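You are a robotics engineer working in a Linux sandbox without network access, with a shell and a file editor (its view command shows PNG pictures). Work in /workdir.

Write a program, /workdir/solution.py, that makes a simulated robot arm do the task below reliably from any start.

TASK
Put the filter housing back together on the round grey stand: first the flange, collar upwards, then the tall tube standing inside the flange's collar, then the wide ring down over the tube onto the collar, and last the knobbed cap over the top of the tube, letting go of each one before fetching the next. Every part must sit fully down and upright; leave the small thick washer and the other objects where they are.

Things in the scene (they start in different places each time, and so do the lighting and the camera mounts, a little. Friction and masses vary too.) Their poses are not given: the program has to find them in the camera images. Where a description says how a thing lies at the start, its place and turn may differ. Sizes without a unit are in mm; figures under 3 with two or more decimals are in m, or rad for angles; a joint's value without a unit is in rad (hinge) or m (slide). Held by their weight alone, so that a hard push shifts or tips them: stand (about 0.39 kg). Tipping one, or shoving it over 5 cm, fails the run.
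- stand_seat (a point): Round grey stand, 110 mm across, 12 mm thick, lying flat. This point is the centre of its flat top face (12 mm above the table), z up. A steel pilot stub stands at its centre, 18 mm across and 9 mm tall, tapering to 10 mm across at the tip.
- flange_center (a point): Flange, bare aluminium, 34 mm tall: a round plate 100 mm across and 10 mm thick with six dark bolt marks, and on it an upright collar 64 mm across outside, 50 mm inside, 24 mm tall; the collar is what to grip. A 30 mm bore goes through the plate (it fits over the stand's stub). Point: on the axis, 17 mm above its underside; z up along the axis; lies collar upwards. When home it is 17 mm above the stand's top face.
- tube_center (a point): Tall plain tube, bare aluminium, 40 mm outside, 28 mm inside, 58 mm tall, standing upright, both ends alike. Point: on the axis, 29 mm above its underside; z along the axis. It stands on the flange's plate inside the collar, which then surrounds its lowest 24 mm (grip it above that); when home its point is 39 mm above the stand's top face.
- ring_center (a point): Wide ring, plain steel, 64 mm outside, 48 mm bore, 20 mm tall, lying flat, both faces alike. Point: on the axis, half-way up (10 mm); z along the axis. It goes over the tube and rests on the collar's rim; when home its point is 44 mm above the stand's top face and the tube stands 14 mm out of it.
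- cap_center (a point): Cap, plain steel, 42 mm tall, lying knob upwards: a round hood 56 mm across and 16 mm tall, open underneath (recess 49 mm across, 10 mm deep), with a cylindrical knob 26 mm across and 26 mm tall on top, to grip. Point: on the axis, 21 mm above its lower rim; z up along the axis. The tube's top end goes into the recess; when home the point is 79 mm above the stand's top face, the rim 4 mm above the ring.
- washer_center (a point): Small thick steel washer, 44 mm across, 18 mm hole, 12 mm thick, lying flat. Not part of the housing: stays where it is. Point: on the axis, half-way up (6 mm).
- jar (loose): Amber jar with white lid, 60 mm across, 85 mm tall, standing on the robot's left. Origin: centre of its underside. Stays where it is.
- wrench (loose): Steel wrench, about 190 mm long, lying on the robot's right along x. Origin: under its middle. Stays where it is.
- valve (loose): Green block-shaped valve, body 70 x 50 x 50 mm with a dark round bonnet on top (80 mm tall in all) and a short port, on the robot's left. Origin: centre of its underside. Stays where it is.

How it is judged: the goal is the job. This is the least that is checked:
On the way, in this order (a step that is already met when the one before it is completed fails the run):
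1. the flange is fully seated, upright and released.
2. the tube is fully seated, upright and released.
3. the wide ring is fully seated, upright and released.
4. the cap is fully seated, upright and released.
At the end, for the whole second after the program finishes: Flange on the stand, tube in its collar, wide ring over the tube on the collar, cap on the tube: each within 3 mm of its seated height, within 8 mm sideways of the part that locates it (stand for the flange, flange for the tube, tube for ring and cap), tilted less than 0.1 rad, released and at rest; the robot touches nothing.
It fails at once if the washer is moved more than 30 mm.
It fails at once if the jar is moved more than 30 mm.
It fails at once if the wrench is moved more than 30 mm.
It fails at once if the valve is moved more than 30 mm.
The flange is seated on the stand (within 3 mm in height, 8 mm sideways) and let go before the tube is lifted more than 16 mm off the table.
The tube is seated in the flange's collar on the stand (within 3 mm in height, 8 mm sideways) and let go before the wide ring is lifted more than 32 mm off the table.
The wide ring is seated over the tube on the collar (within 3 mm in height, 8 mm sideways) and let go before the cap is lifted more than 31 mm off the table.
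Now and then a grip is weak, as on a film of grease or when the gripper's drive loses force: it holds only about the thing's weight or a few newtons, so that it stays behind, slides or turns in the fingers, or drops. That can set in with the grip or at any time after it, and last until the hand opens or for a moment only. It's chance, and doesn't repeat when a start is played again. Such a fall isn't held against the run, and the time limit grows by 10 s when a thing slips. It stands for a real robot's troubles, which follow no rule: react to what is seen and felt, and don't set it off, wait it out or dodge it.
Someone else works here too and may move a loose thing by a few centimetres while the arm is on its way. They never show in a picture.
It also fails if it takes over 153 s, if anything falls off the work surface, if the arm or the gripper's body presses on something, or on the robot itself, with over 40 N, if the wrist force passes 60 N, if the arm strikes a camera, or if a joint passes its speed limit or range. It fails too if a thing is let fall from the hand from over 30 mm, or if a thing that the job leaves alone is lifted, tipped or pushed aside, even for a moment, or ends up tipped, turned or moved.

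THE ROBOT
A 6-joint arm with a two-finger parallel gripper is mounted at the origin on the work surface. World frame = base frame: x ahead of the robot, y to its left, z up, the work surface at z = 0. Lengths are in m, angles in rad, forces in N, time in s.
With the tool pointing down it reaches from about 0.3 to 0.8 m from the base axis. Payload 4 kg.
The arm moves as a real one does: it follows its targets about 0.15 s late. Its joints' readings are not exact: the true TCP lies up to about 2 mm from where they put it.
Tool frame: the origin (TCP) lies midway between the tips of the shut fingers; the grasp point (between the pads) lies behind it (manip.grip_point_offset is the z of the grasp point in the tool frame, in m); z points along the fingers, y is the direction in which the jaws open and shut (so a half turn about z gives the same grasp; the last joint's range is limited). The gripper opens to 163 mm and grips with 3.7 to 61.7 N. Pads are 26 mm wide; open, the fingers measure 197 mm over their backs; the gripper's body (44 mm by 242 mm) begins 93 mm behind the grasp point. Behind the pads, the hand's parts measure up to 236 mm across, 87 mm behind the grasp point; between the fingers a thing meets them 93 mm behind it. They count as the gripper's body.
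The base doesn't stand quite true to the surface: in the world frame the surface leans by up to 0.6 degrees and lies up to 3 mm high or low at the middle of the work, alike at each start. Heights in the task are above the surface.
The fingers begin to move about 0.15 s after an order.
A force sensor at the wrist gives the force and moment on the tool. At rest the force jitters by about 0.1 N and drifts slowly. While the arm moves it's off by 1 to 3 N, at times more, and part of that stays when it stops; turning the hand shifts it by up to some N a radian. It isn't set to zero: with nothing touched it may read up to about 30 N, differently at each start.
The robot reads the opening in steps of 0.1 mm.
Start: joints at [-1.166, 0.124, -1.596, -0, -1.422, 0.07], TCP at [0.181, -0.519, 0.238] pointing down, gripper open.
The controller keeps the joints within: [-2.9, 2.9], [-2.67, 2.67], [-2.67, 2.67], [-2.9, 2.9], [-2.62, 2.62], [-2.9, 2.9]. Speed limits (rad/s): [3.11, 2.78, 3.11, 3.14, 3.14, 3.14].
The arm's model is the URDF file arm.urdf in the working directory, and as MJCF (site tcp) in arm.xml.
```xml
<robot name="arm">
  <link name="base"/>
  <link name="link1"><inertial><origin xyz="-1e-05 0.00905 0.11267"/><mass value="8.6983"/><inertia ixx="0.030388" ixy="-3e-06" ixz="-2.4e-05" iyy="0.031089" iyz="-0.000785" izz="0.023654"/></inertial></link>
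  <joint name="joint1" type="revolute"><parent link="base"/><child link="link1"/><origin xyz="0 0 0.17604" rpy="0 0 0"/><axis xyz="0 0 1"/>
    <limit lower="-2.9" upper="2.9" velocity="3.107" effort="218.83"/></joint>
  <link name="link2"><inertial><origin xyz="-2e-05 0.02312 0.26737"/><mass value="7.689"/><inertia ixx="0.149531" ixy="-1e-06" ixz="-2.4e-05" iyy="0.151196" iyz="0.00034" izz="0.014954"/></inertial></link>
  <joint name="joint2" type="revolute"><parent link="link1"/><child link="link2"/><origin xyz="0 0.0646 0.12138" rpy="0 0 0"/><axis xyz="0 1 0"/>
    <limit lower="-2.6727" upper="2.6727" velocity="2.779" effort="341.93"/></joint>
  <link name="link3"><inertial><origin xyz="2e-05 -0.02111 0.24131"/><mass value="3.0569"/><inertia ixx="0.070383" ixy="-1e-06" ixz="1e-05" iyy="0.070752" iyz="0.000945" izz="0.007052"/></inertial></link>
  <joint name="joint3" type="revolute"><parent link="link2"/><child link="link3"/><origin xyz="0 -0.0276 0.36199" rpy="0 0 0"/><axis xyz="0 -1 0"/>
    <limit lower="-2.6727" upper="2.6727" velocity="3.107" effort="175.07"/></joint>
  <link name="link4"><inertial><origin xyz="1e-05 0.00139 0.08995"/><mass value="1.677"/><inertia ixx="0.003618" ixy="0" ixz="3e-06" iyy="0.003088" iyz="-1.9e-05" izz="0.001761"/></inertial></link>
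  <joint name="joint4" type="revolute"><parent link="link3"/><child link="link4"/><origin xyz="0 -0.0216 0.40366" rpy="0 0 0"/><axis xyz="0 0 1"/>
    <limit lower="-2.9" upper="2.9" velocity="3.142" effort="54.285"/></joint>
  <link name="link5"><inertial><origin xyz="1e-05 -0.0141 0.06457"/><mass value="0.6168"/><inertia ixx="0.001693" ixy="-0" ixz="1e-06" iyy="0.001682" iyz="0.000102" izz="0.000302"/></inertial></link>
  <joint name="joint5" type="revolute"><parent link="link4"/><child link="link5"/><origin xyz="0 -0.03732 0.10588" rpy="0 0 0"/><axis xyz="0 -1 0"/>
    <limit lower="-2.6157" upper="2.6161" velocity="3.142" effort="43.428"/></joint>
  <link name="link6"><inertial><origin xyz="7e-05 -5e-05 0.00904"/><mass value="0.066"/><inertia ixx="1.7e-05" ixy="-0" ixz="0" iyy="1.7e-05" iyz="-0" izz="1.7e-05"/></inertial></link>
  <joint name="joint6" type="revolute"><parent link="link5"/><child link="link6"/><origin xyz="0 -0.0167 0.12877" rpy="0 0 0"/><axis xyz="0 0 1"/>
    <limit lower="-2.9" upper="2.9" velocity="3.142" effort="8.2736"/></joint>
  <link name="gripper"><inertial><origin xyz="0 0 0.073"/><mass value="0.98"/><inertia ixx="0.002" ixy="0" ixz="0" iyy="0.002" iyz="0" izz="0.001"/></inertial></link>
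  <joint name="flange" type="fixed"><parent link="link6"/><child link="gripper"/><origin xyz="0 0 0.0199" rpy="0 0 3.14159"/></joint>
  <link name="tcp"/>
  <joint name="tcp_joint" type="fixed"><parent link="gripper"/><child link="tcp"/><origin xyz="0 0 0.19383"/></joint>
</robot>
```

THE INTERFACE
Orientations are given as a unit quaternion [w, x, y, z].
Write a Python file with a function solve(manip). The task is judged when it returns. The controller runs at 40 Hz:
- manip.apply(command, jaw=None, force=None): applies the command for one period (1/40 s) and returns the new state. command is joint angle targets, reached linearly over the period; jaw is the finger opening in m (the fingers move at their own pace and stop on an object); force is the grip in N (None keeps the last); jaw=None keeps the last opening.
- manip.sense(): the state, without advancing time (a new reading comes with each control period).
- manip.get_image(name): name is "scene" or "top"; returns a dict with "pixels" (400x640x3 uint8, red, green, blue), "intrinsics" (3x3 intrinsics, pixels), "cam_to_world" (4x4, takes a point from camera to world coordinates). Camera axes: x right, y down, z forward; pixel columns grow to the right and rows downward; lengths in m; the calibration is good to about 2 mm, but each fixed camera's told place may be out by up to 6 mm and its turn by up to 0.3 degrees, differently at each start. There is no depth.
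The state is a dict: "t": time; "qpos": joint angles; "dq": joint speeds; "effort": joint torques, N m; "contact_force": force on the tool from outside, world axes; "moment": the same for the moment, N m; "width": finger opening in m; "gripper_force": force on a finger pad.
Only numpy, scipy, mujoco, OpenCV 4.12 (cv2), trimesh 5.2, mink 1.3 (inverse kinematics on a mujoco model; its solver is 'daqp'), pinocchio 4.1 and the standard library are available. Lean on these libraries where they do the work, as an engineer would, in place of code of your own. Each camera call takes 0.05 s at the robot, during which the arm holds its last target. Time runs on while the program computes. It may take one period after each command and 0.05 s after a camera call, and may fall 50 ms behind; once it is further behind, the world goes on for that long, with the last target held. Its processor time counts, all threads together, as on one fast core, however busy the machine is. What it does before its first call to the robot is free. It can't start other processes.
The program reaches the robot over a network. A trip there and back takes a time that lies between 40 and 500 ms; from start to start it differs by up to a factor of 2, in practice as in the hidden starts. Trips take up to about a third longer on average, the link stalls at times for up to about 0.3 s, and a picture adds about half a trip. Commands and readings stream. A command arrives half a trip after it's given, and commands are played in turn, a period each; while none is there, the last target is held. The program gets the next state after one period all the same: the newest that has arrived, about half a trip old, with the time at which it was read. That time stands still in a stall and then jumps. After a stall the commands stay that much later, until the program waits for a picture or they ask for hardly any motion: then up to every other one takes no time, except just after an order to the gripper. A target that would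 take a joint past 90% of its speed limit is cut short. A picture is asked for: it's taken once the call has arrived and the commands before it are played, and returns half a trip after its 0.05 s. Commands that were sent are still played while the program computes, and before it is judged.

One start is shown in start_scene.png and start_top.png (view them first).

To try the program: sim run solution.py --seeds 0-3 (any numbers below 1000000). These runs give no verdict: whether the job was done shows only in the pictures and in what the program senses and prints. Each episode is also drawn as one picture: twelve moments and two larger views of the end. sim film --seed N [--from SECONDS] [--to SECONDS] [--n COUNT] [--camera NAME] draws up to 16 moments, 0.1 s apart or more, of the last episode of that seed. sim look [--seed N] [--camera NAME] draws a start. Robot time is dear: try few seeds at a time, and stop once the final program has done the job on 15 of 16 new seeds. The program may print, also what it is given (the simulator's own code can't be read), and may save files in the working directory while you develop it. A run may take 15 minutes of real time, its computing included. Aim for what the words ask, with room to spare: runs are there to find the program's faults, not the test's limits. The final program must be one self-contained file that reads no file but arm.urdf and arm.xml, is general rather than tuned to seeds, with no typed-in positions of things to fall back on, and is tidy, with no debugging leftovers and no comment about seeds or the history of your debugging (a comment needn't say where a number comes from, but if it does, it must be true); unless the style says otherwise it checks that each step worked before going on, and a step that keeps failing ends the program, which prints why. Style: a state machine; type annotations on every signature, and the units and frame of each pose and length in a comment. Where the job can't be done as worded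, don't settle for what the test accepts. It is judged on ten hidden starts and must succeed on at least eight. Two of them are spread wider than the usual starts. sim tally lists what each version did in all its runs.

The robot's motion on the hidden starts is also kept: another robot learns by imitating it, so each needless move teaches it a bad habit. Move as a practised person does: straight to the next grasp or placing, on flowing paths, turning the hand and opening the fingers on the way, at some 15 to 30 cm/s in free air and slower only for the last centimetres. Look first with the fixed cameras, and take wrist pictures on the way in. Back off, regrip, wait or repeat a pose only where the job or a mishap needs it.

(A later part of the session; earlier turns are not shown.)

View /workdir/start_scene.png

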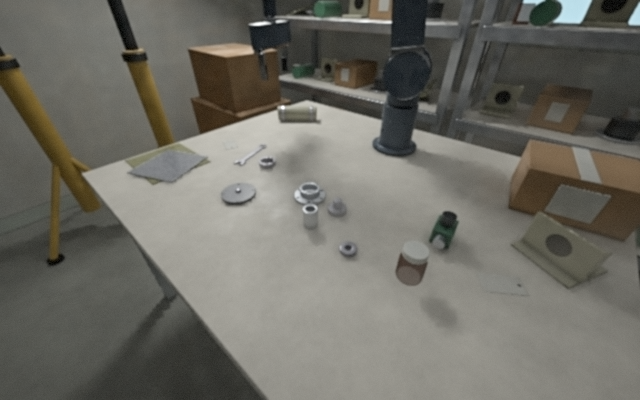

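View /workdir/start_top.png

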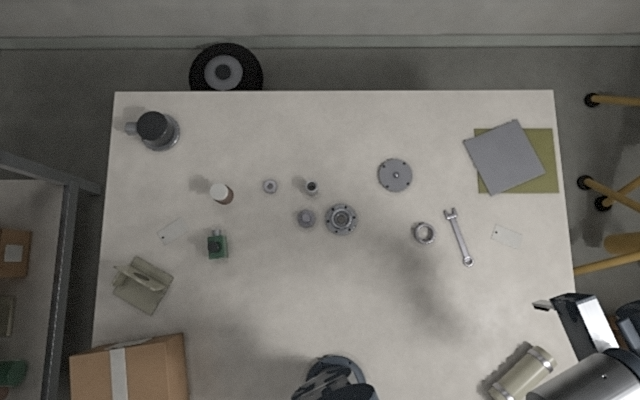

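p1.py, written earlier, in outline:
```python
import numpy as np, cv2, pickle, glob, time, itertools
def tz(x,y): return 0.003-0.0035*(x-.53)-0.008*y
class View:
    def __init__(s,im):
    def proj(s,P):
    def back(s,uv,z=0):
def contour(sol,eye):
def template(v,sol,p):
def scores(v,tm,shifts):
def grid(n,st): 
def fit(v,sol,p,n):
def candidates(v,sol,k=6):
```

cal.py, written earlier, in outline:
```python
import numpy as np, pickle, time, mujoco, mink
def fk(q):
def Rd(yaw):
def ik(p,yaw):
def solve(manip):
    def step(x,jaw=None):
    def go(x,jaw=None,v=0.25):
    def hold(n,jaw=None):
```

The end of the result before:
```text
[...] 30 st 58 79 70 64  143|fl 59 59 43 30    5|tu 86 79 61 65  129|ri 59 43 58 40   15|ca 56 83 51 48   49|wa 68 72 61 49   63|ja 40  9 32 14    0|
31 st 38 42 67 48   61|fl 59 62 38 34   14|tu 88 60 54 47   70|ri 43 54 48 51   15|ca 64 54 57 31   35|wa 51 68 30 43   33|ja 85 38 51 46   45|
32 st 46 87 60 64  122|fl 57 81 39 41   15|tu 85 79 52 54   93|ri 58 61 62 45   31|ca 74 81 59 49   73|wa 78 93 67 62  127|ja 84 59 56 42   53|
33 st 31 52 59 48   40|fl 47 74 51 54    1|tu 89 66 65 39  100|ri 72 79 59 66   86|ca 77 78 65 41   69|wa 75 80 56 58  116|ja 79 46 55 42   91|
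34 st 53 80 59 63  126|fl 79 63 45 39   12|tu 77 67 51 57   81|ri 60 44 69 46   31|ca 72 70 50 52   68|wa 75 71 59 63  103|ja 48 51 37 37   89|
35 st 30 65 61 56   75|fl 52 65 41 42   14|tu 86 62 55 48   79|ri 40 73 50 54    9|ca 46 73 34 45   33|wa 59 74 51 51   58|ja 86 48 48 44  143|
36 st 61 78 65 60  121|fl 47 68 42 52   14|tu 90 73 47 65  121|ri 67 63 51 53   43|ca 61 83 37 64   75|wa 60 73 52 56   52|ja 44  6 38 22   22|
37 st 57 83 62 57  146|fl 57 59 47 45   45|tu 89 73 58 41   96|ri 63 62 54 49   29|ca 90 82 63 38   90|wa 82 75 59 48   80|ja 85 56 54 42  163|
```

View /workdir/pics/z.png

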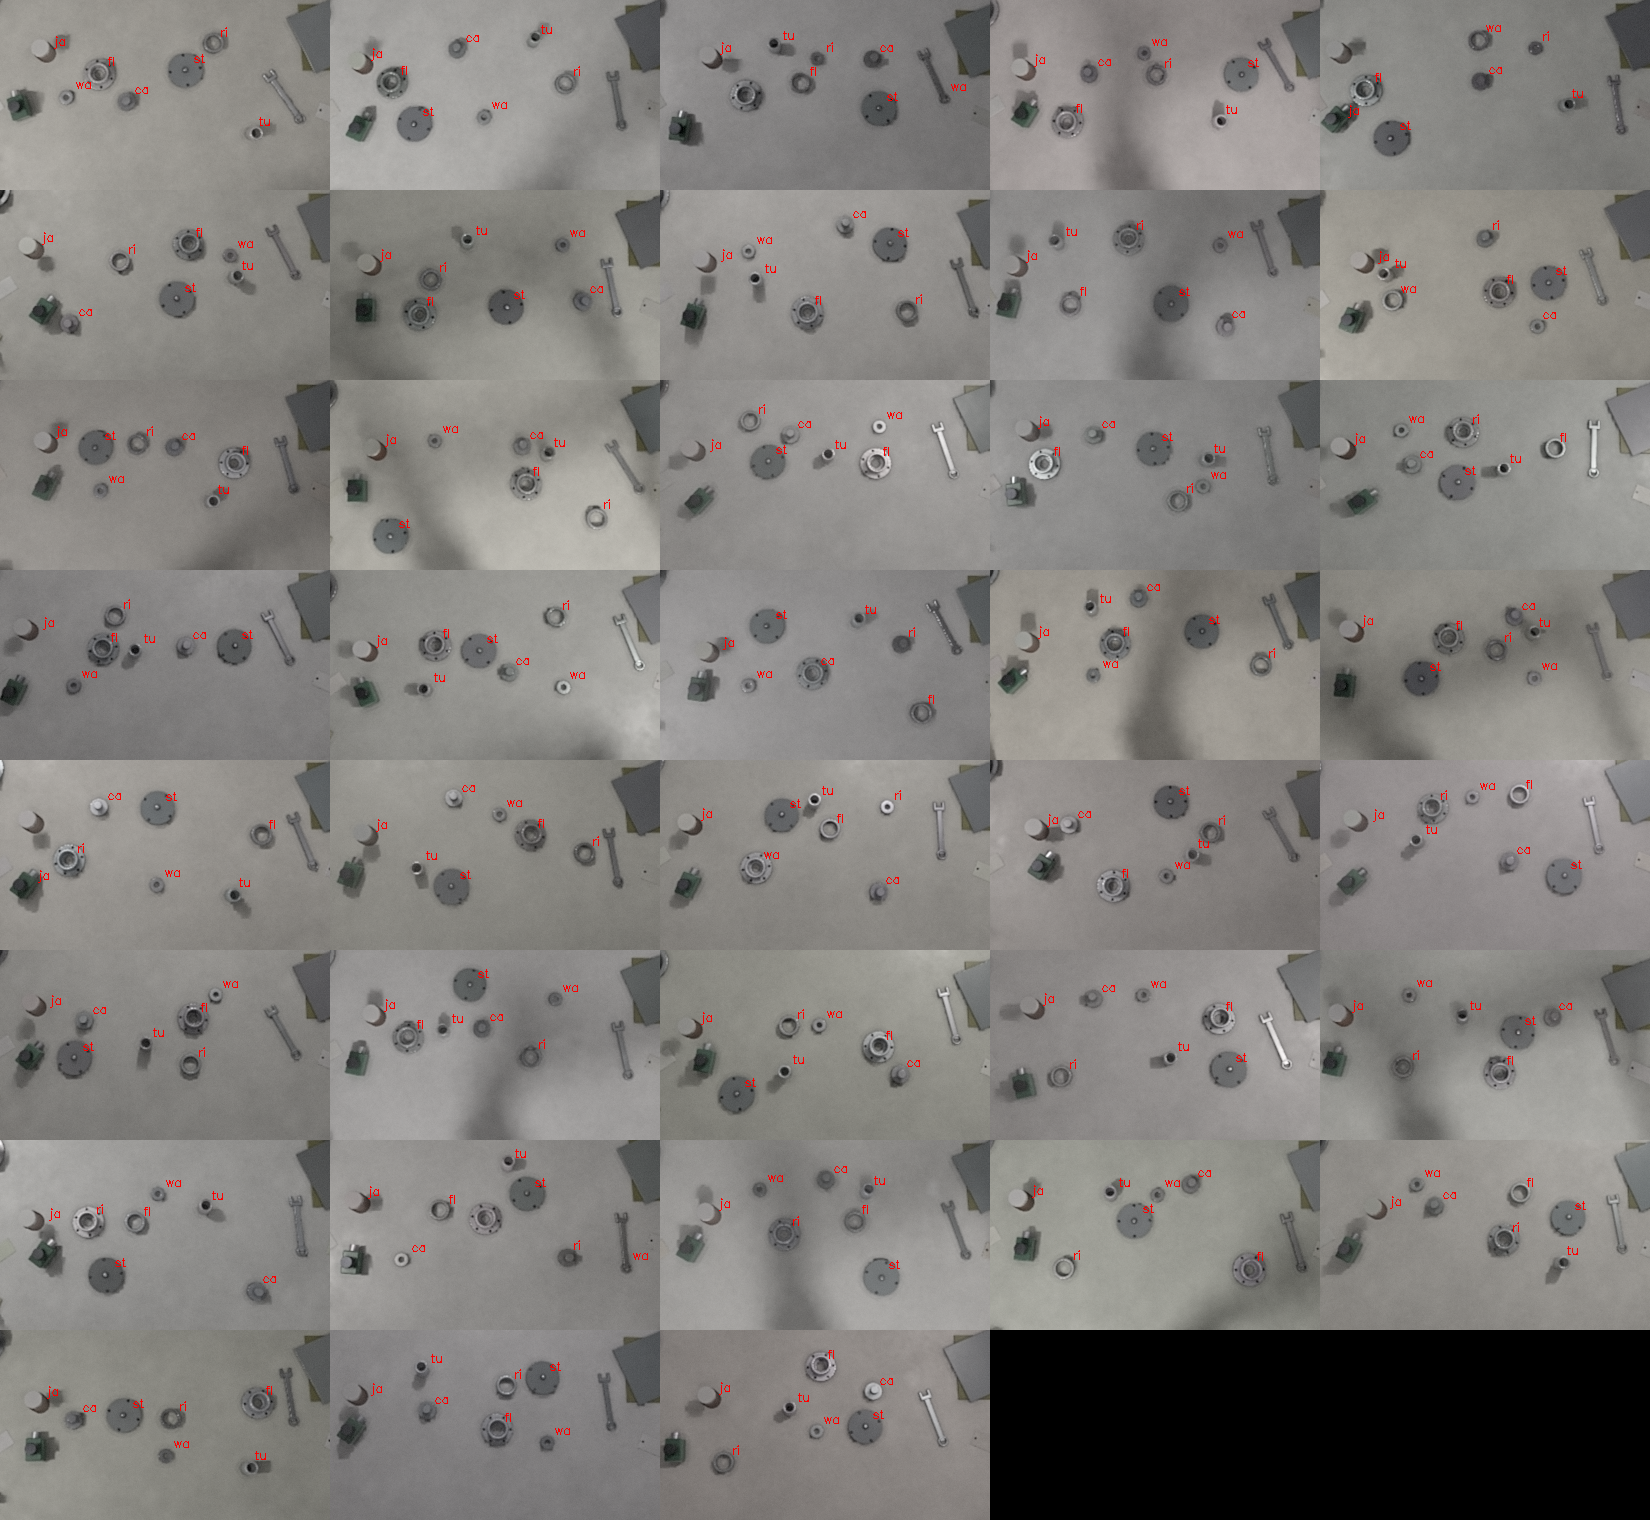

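```bash
cd /workdir; cat > h1.py <<'E'
from p1 import *
from cal import fk
from scipy.optimize import least_squares
from scipy.spatial.transform import Rotation as Ro
log,pics=pickle.load(open(sorted(glob.glob('data/c_*.pkl'))[0],'rb'))
S=np.array(list(itertools.product((-1,1),(-1,1),(0,1))))
def corners(dm,q):
    p,R=fk(q); return p+np.c_[S[:,0]*dm[0],S[:,1]*dm[1],-np.where(S[:,2],dm[3],dm[2])]@R.T
def cam(T,d):
    T=T.copy(); T[:3,:3]=Ro.from_rotvec(d[3:]).as_matrix()@T[:3,:3]; T[:3,3]+=d[:3]; return T
def pr(K,T,P):
    u=((P-T[:3,3])@T[:3,:3])@K.T; return u[...,:2]/u[...,2:]
x=np.r_[.022,.121,.1045,.18,np.zeros(12)]
for it in range(4):
    obs=[]
    for s,*ims in pics[1:]:
        for c,im in enumerate(ims):
            g=im['pixels'].astype(np.float32).mean(2); K=im['intrinsics'];T=cam(im['cam_to_world'],x[4+6*c:10+6*c]); C=corners(x[:4],s['qpos']); u=pr(K,T,C)
            h=cv2.convexHull(u.astype(np.float32),returnPoints=False).ravel()
            for a,b in zip(h,np.roll(h,-1)):
                L=np.linalg.norm(u[b]-u[a]); t=(u[b]-u[a])/L; n=np.array([t[1],-t[0]]); n*=np.sign(n@(u[a]-u.mean(0)))
                for f in np.arange(3,L-2,2)/L:
                    w=4 if it<2 else 2.5; o=np.arange(-w,w+.01,.25); pt=u[a]+f*(u[b]-u[a]); pf=cv2.remap(g,(pt+o[:,None]*n)[None].astype(np.float32),None,cv2.INTER_CUBIC)[0]
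                    d=pf[4:]-pf[:-4]; k=d.argmax()
                    if 0<k<len(d)-1 and d[k]>15 and pf[-1]>100:
                        off=o[k+2]+.125*(d[k+1]-d[k-1])/(2*d[k]-d[k+1]-d[k-1]); obs.append((c,s['qpos'],im,a,b,f,n,pt+off*n))
    def res(x):
        r=[];cache={}
        for c,q,im,a,b,f,n,m in obs:
            if id(im) not in cache: cache[id(im)]=pr(im['intrinsics'],cam(im['cam_to_world'],x[4+6*c:10+6*c]),corners(x[:4],q))
            u=cache[id(im)]; r.append((u[a]+f*(u[b]-u[a])-m)@n)
        return np.r_[r,x[4:]/.004*.3]
    o=least_squares(res,x,loss='cauchy',f_scale=.25,x_scale=.001); x=o.x; print(x*1000,len(obs),np.median(abs(o.fun)))
cs=np.array([ob[0] for ob in obs]); r=o.fun[:len(obs)]; print([np.median(abs(r[cs==c])) for c in (0,1)])
rows=[]
for c in (0,1):
  row=[]
  for s,*ims in pics[1:5]+pics[8:]:
    im=ims[c]; u=pr(im['intrinsics'],cam(im['cam_to_world'],x[4+6*c:10+6*c]),corners(x[:4],s['qpos'])); ce=np.round(u.mean(0)); W=125
    z=cv2.resize(cv2.getRectSubPix(im['pixels'],(W,W),tuple(ce)),None,fx=4,fy=4,interpolation=cv2.INTER_CUBIC); m=lambda p:tuple(np.round((p-ce+W/2)*4-.5).astype(int))
    for k,ob in enumerate(obs):
        if ob[2] is im: cv2.circle(z,m(ob[-1]),1,(0,255,0) if abs(r[k])<.4 else (255,0,0),-1)
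    for p in u: cv2.circle(z,m(p),2,(255,255,0),-1)
    row.append(z)
  rows+=[np.hstack(row[:4]),np.hstack(row[4:])]
cv2.imwrite('pics/z.png',np.vstack(rows)[:,:,::-1])
E
OPENBLAS_NUM_THREADS=1 python h1.py
```

View /workdir/pics/z.png

```text
[ 21.15  119.767  98.255 179.667  -5.696  -0.667 -15.559  -0.754  -0.877   3.794  -5.109   1.318   0.512  12.229 -15.001   7.134] 867 0.2802224826552221
[ 20.962 119.722  96.787 180.054  -4.98    0.869 -16.295  -2.359  -0.138   3.529  -6.624   0.561   0.443  16.073 -20.813   7.323] 1230 0.31977386864551227
[ 20.959 119.715  96.447 179.832  -4.559   0.757 -16.559  -2.279   0.274   3.702  -6.72    0.415   0.483  17.227 -20.714   7.884] 1148 0.2650916192855441
[ 20.975 119.733  96.369 179.849  -4.604   0.603 -16.546  -2.15    0.239   3.742  -6.604   0.397   0.461  17.166 -20.653   7.705] 1146 0.2616828531054035
[np.float64(0.21890790946463118), np.float64(0.36212047519454477)]
```

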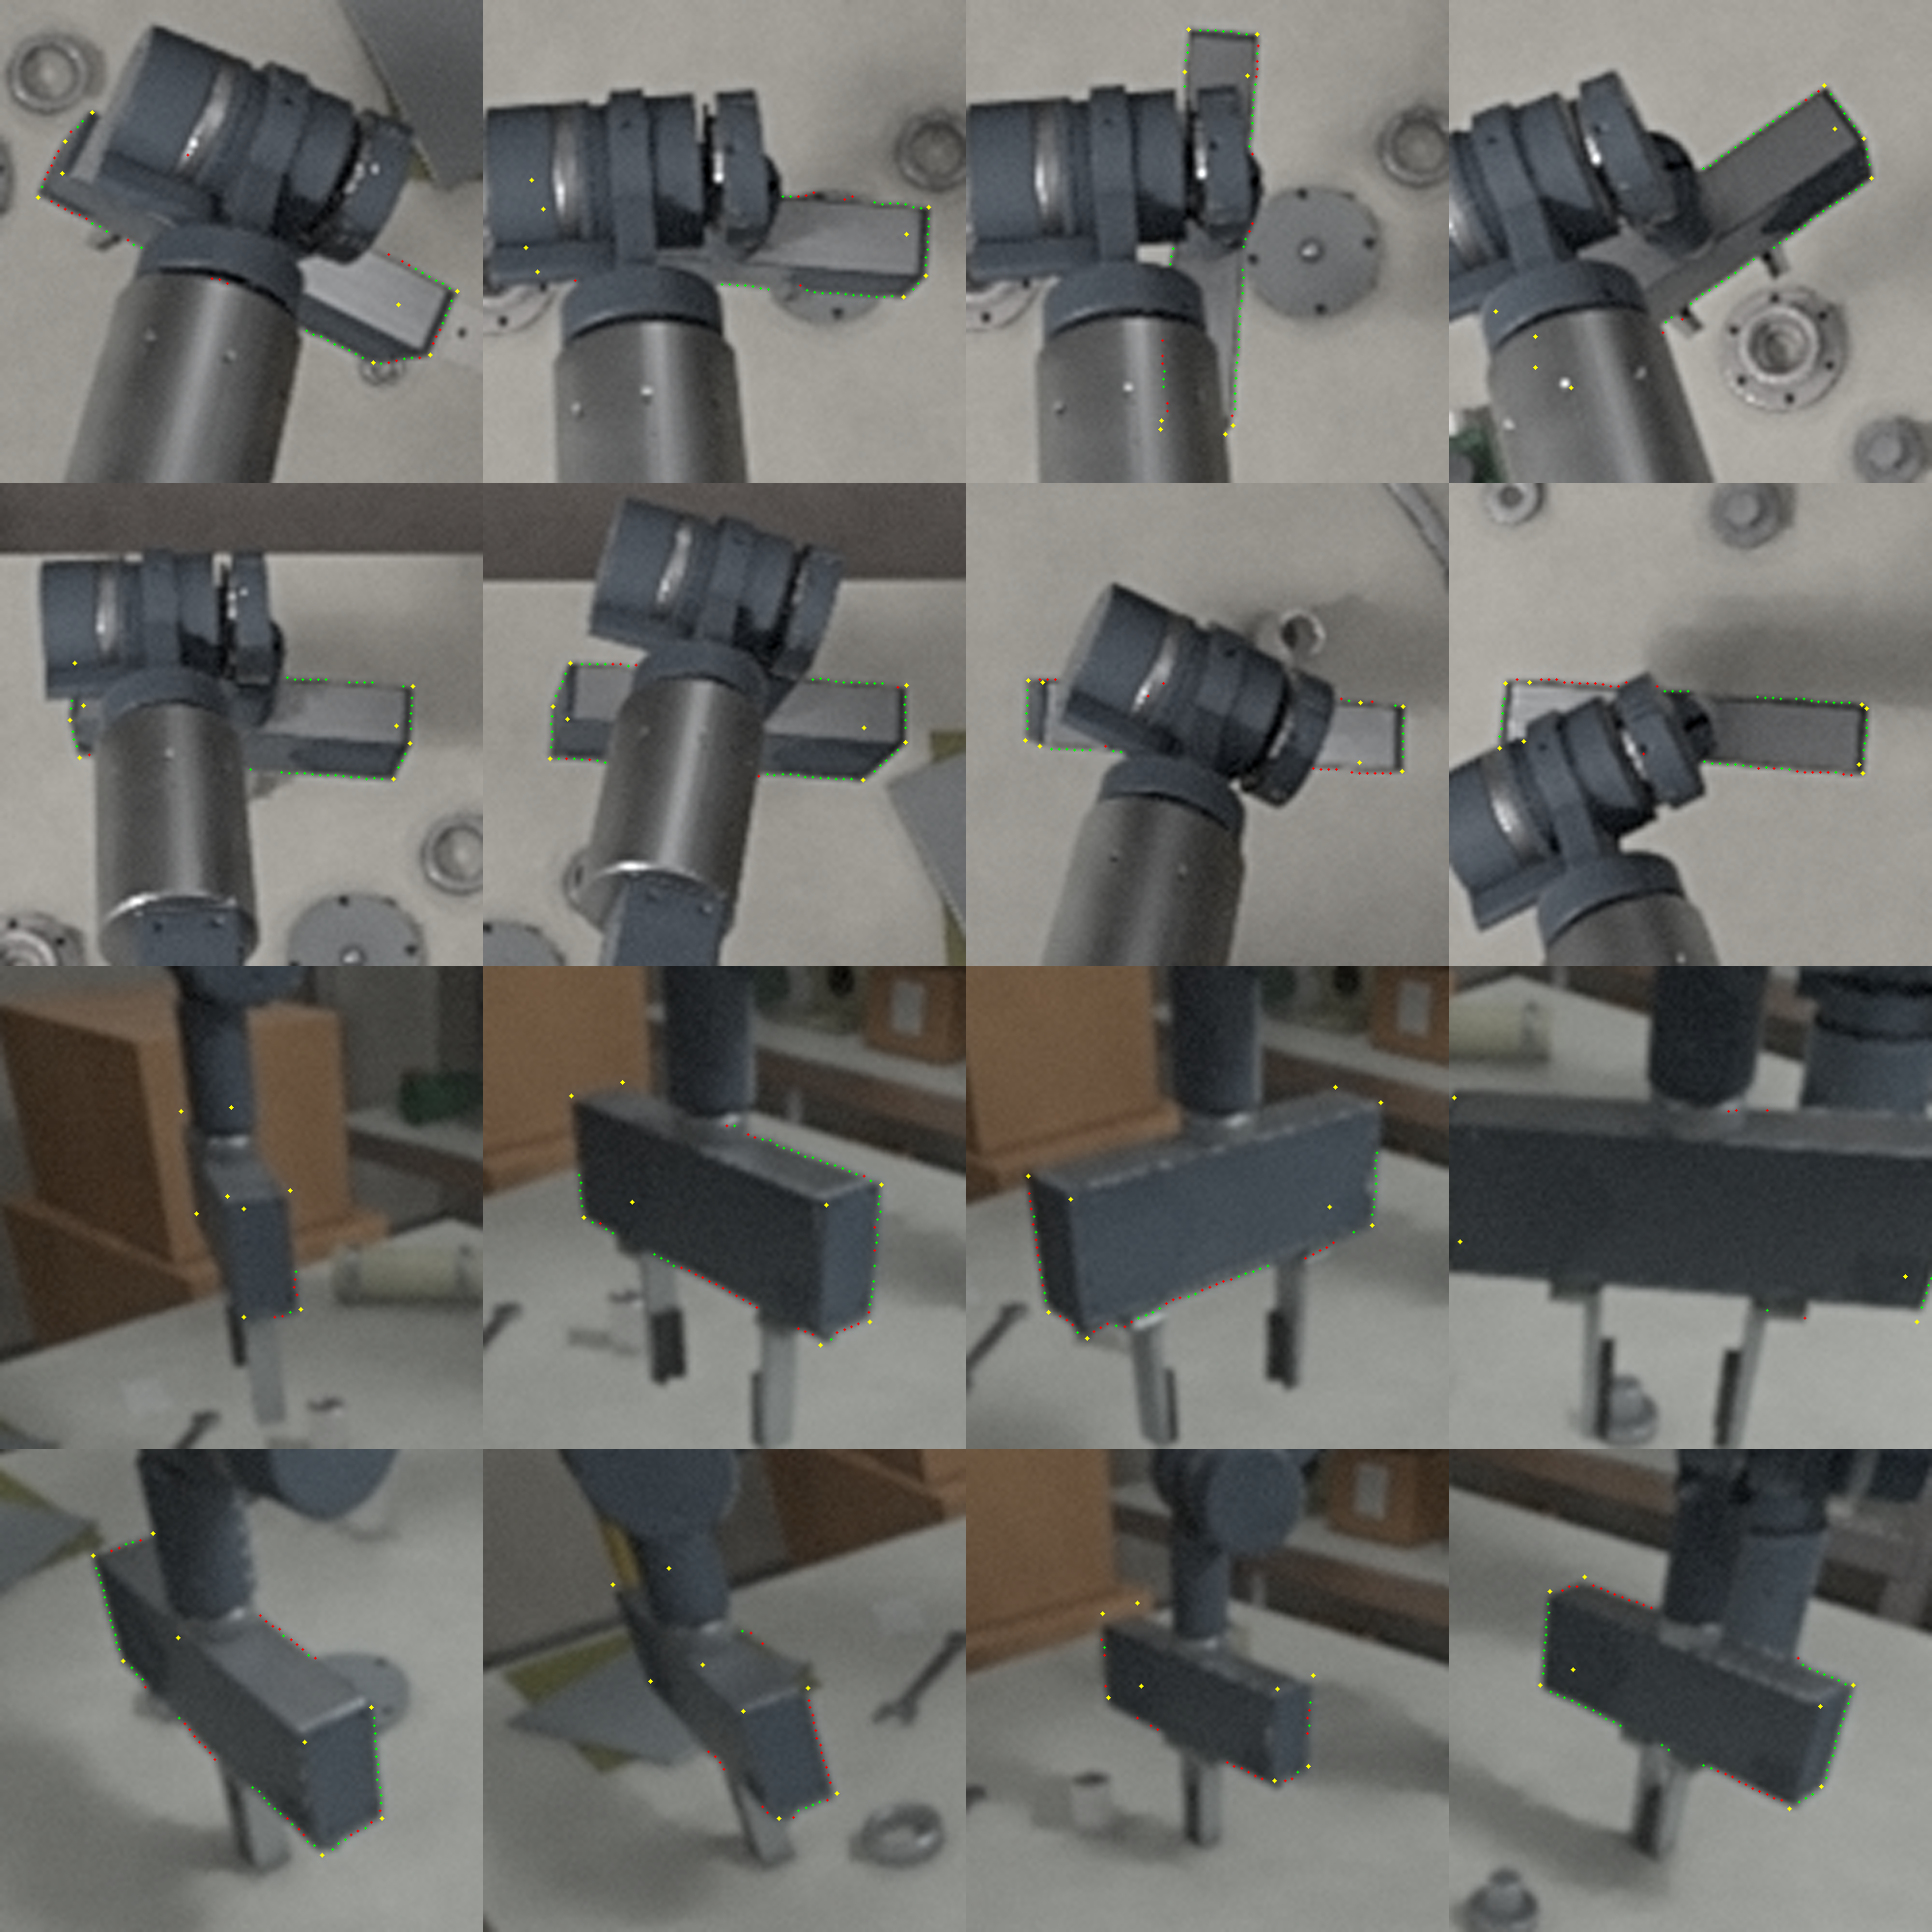

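```bash
cd /workdir; python - <<'E'
s=open('h1.py').read()
s=s.replace("x=np.r_[.022,.121,.1045,.18,np.zeros(12)]","x=np.r_[.022,.121,.1045,.170,np.zeros(14)]")
s=s.replace("def pr(K,T,P):\n    u=((P-T[:3,3])@T[:3,:3])@K.T; return u[...,:2]/u[...,2:]","def pr(K,T,P,k=None):\n    k=x[16:] if k is None else k\n    c=((P-T[:3,3])@T[:3,:3]); c=c[...,:2]/c[...,2:]; c=c*(1+10*k[int(K[0,0]<300)]*(c*c).sum(-1,keepdims=True)); return c*K[0,0]+K[:2,2]")
s=s.replace("corners(x[:4],q))","corners(x[:4],q),x[16:])").replace("x[4:]/.004*.3]","x[4:16]/.003*.3,x[16:]*KW]").replace("range(4):","range(6):").replace("pics[1:]:","pics[1:]:").replace("it<2","it<3").replace("log,pics=","import sys; KW=float(sys.argv[1])\nlog,pics=")
open('h1.py','w').write(s)
E
export OPENBLAS_NUM_THREADS=1; python h1.py 1; python h1.py 1e6
```

View /workdir/pics/z.png

```text
[ 20.913 119.865  98.479 174.362  -4.281   1.524 -16.457  -3.004   0.071   4.554  -4.495   1.665   0.275  11.791 -12.202   7.212   0.9     1.08 ] 796 0.3265525780521961
[ 21.126 119.794 113.427 194.899  -5.462  -0.12   -0.359  -1.344  -0.59    3.767  -4.038   2.93   19.927  17.31  -19.414   7.681   0.26    4.631] 1177 0.316624622712727
[ 21.17  119.913 113.817 194.963  -5.541  -0.154  -0.215  -1.319  -0.711   3.645  -3.769   3.459  -0.021  -2.294  -7.503   5.769   0.204  -3.182] 1274 0.26993297632899593
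[ 21.098 120.034 114.756 196.172  -5.267  -0.213   1.001  -1.305  -0.382   3.758  -3.775   3.567  -1.92   -2.843  -3.602   7.453   0.191  -4.925] 1426 0.25005974494299965
[ 21.078 120.047 114.609 196.055  -5.291  -0.253   0.988  -1.279  -0.396   3.826  -3.567   3.85   -1.866  -2.783  -3.549   7.616   0.347  -4.665] 1410 0.24995413844162945
[ 21.077 120.049 114.656 196.095  -5.194  -0.214   1.045  -1.328  -0.31    3.838  -3.832   3.616  -2.025  -2.87   -3.697   7.62    0.368  -5.115] 1416 0.24979695081667974
[np.float64(0.2114602308979926), np.float64(0.27993827393116544)]
[ 20.952 119.893 114.325 192.071  -4.103   0.628  -0.505  -2.136   0.329   4.523  -4.875   1.627  15.984  10.617 -13.469   7.029   0.      0.   ] 796 0.3151101775751432
[ 21.02  119.758 112.949 195.511  -5.207   0.313  -0.458  -1.796  -0.347   3.663  -6.481   0.513  17.079  17.129 -20.359   7.668   0.      0.   ] 1185 0.3105044573624165
[ 21.088 119.862 113.884 195.536  -5.214   0.013  -0.084  -1.471  -0.417   3.626  -2.535   4.89   -0.168  -3.397  -5.456   6.207   0.     -0.   ] 1305 0.2848025632513387
[ 21.117 120.052 114.401 195.485  -5.273  -0.348   0.283  -1.152  -0.435   3.729  -1.719   5.619  -0.598  -2.091  -2.175   7.784   0.     -0.   ] 1431 0.24652860685671057
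[ 21.135 120.035 114.457 195.419  -5.484  -0.407   0.241  -1.087  -0.653   3.758  -1.779   5.468  -0.585  -1.816  -2.161   7.732   0.     -0.   ] 1426 0.24374786109836588
[ 21.146 120.043 114.395 195.389  -5.505  -0.408   0.248  -1.086  -0.654   3.719  -1.717   5.545  -0.586  -1.878  -2.193   7.728   0.     -0.   ] 1424 0.2406137601816815
[np.float64(0.21610976315070743), np.float64(0.27695538041687634)]
```

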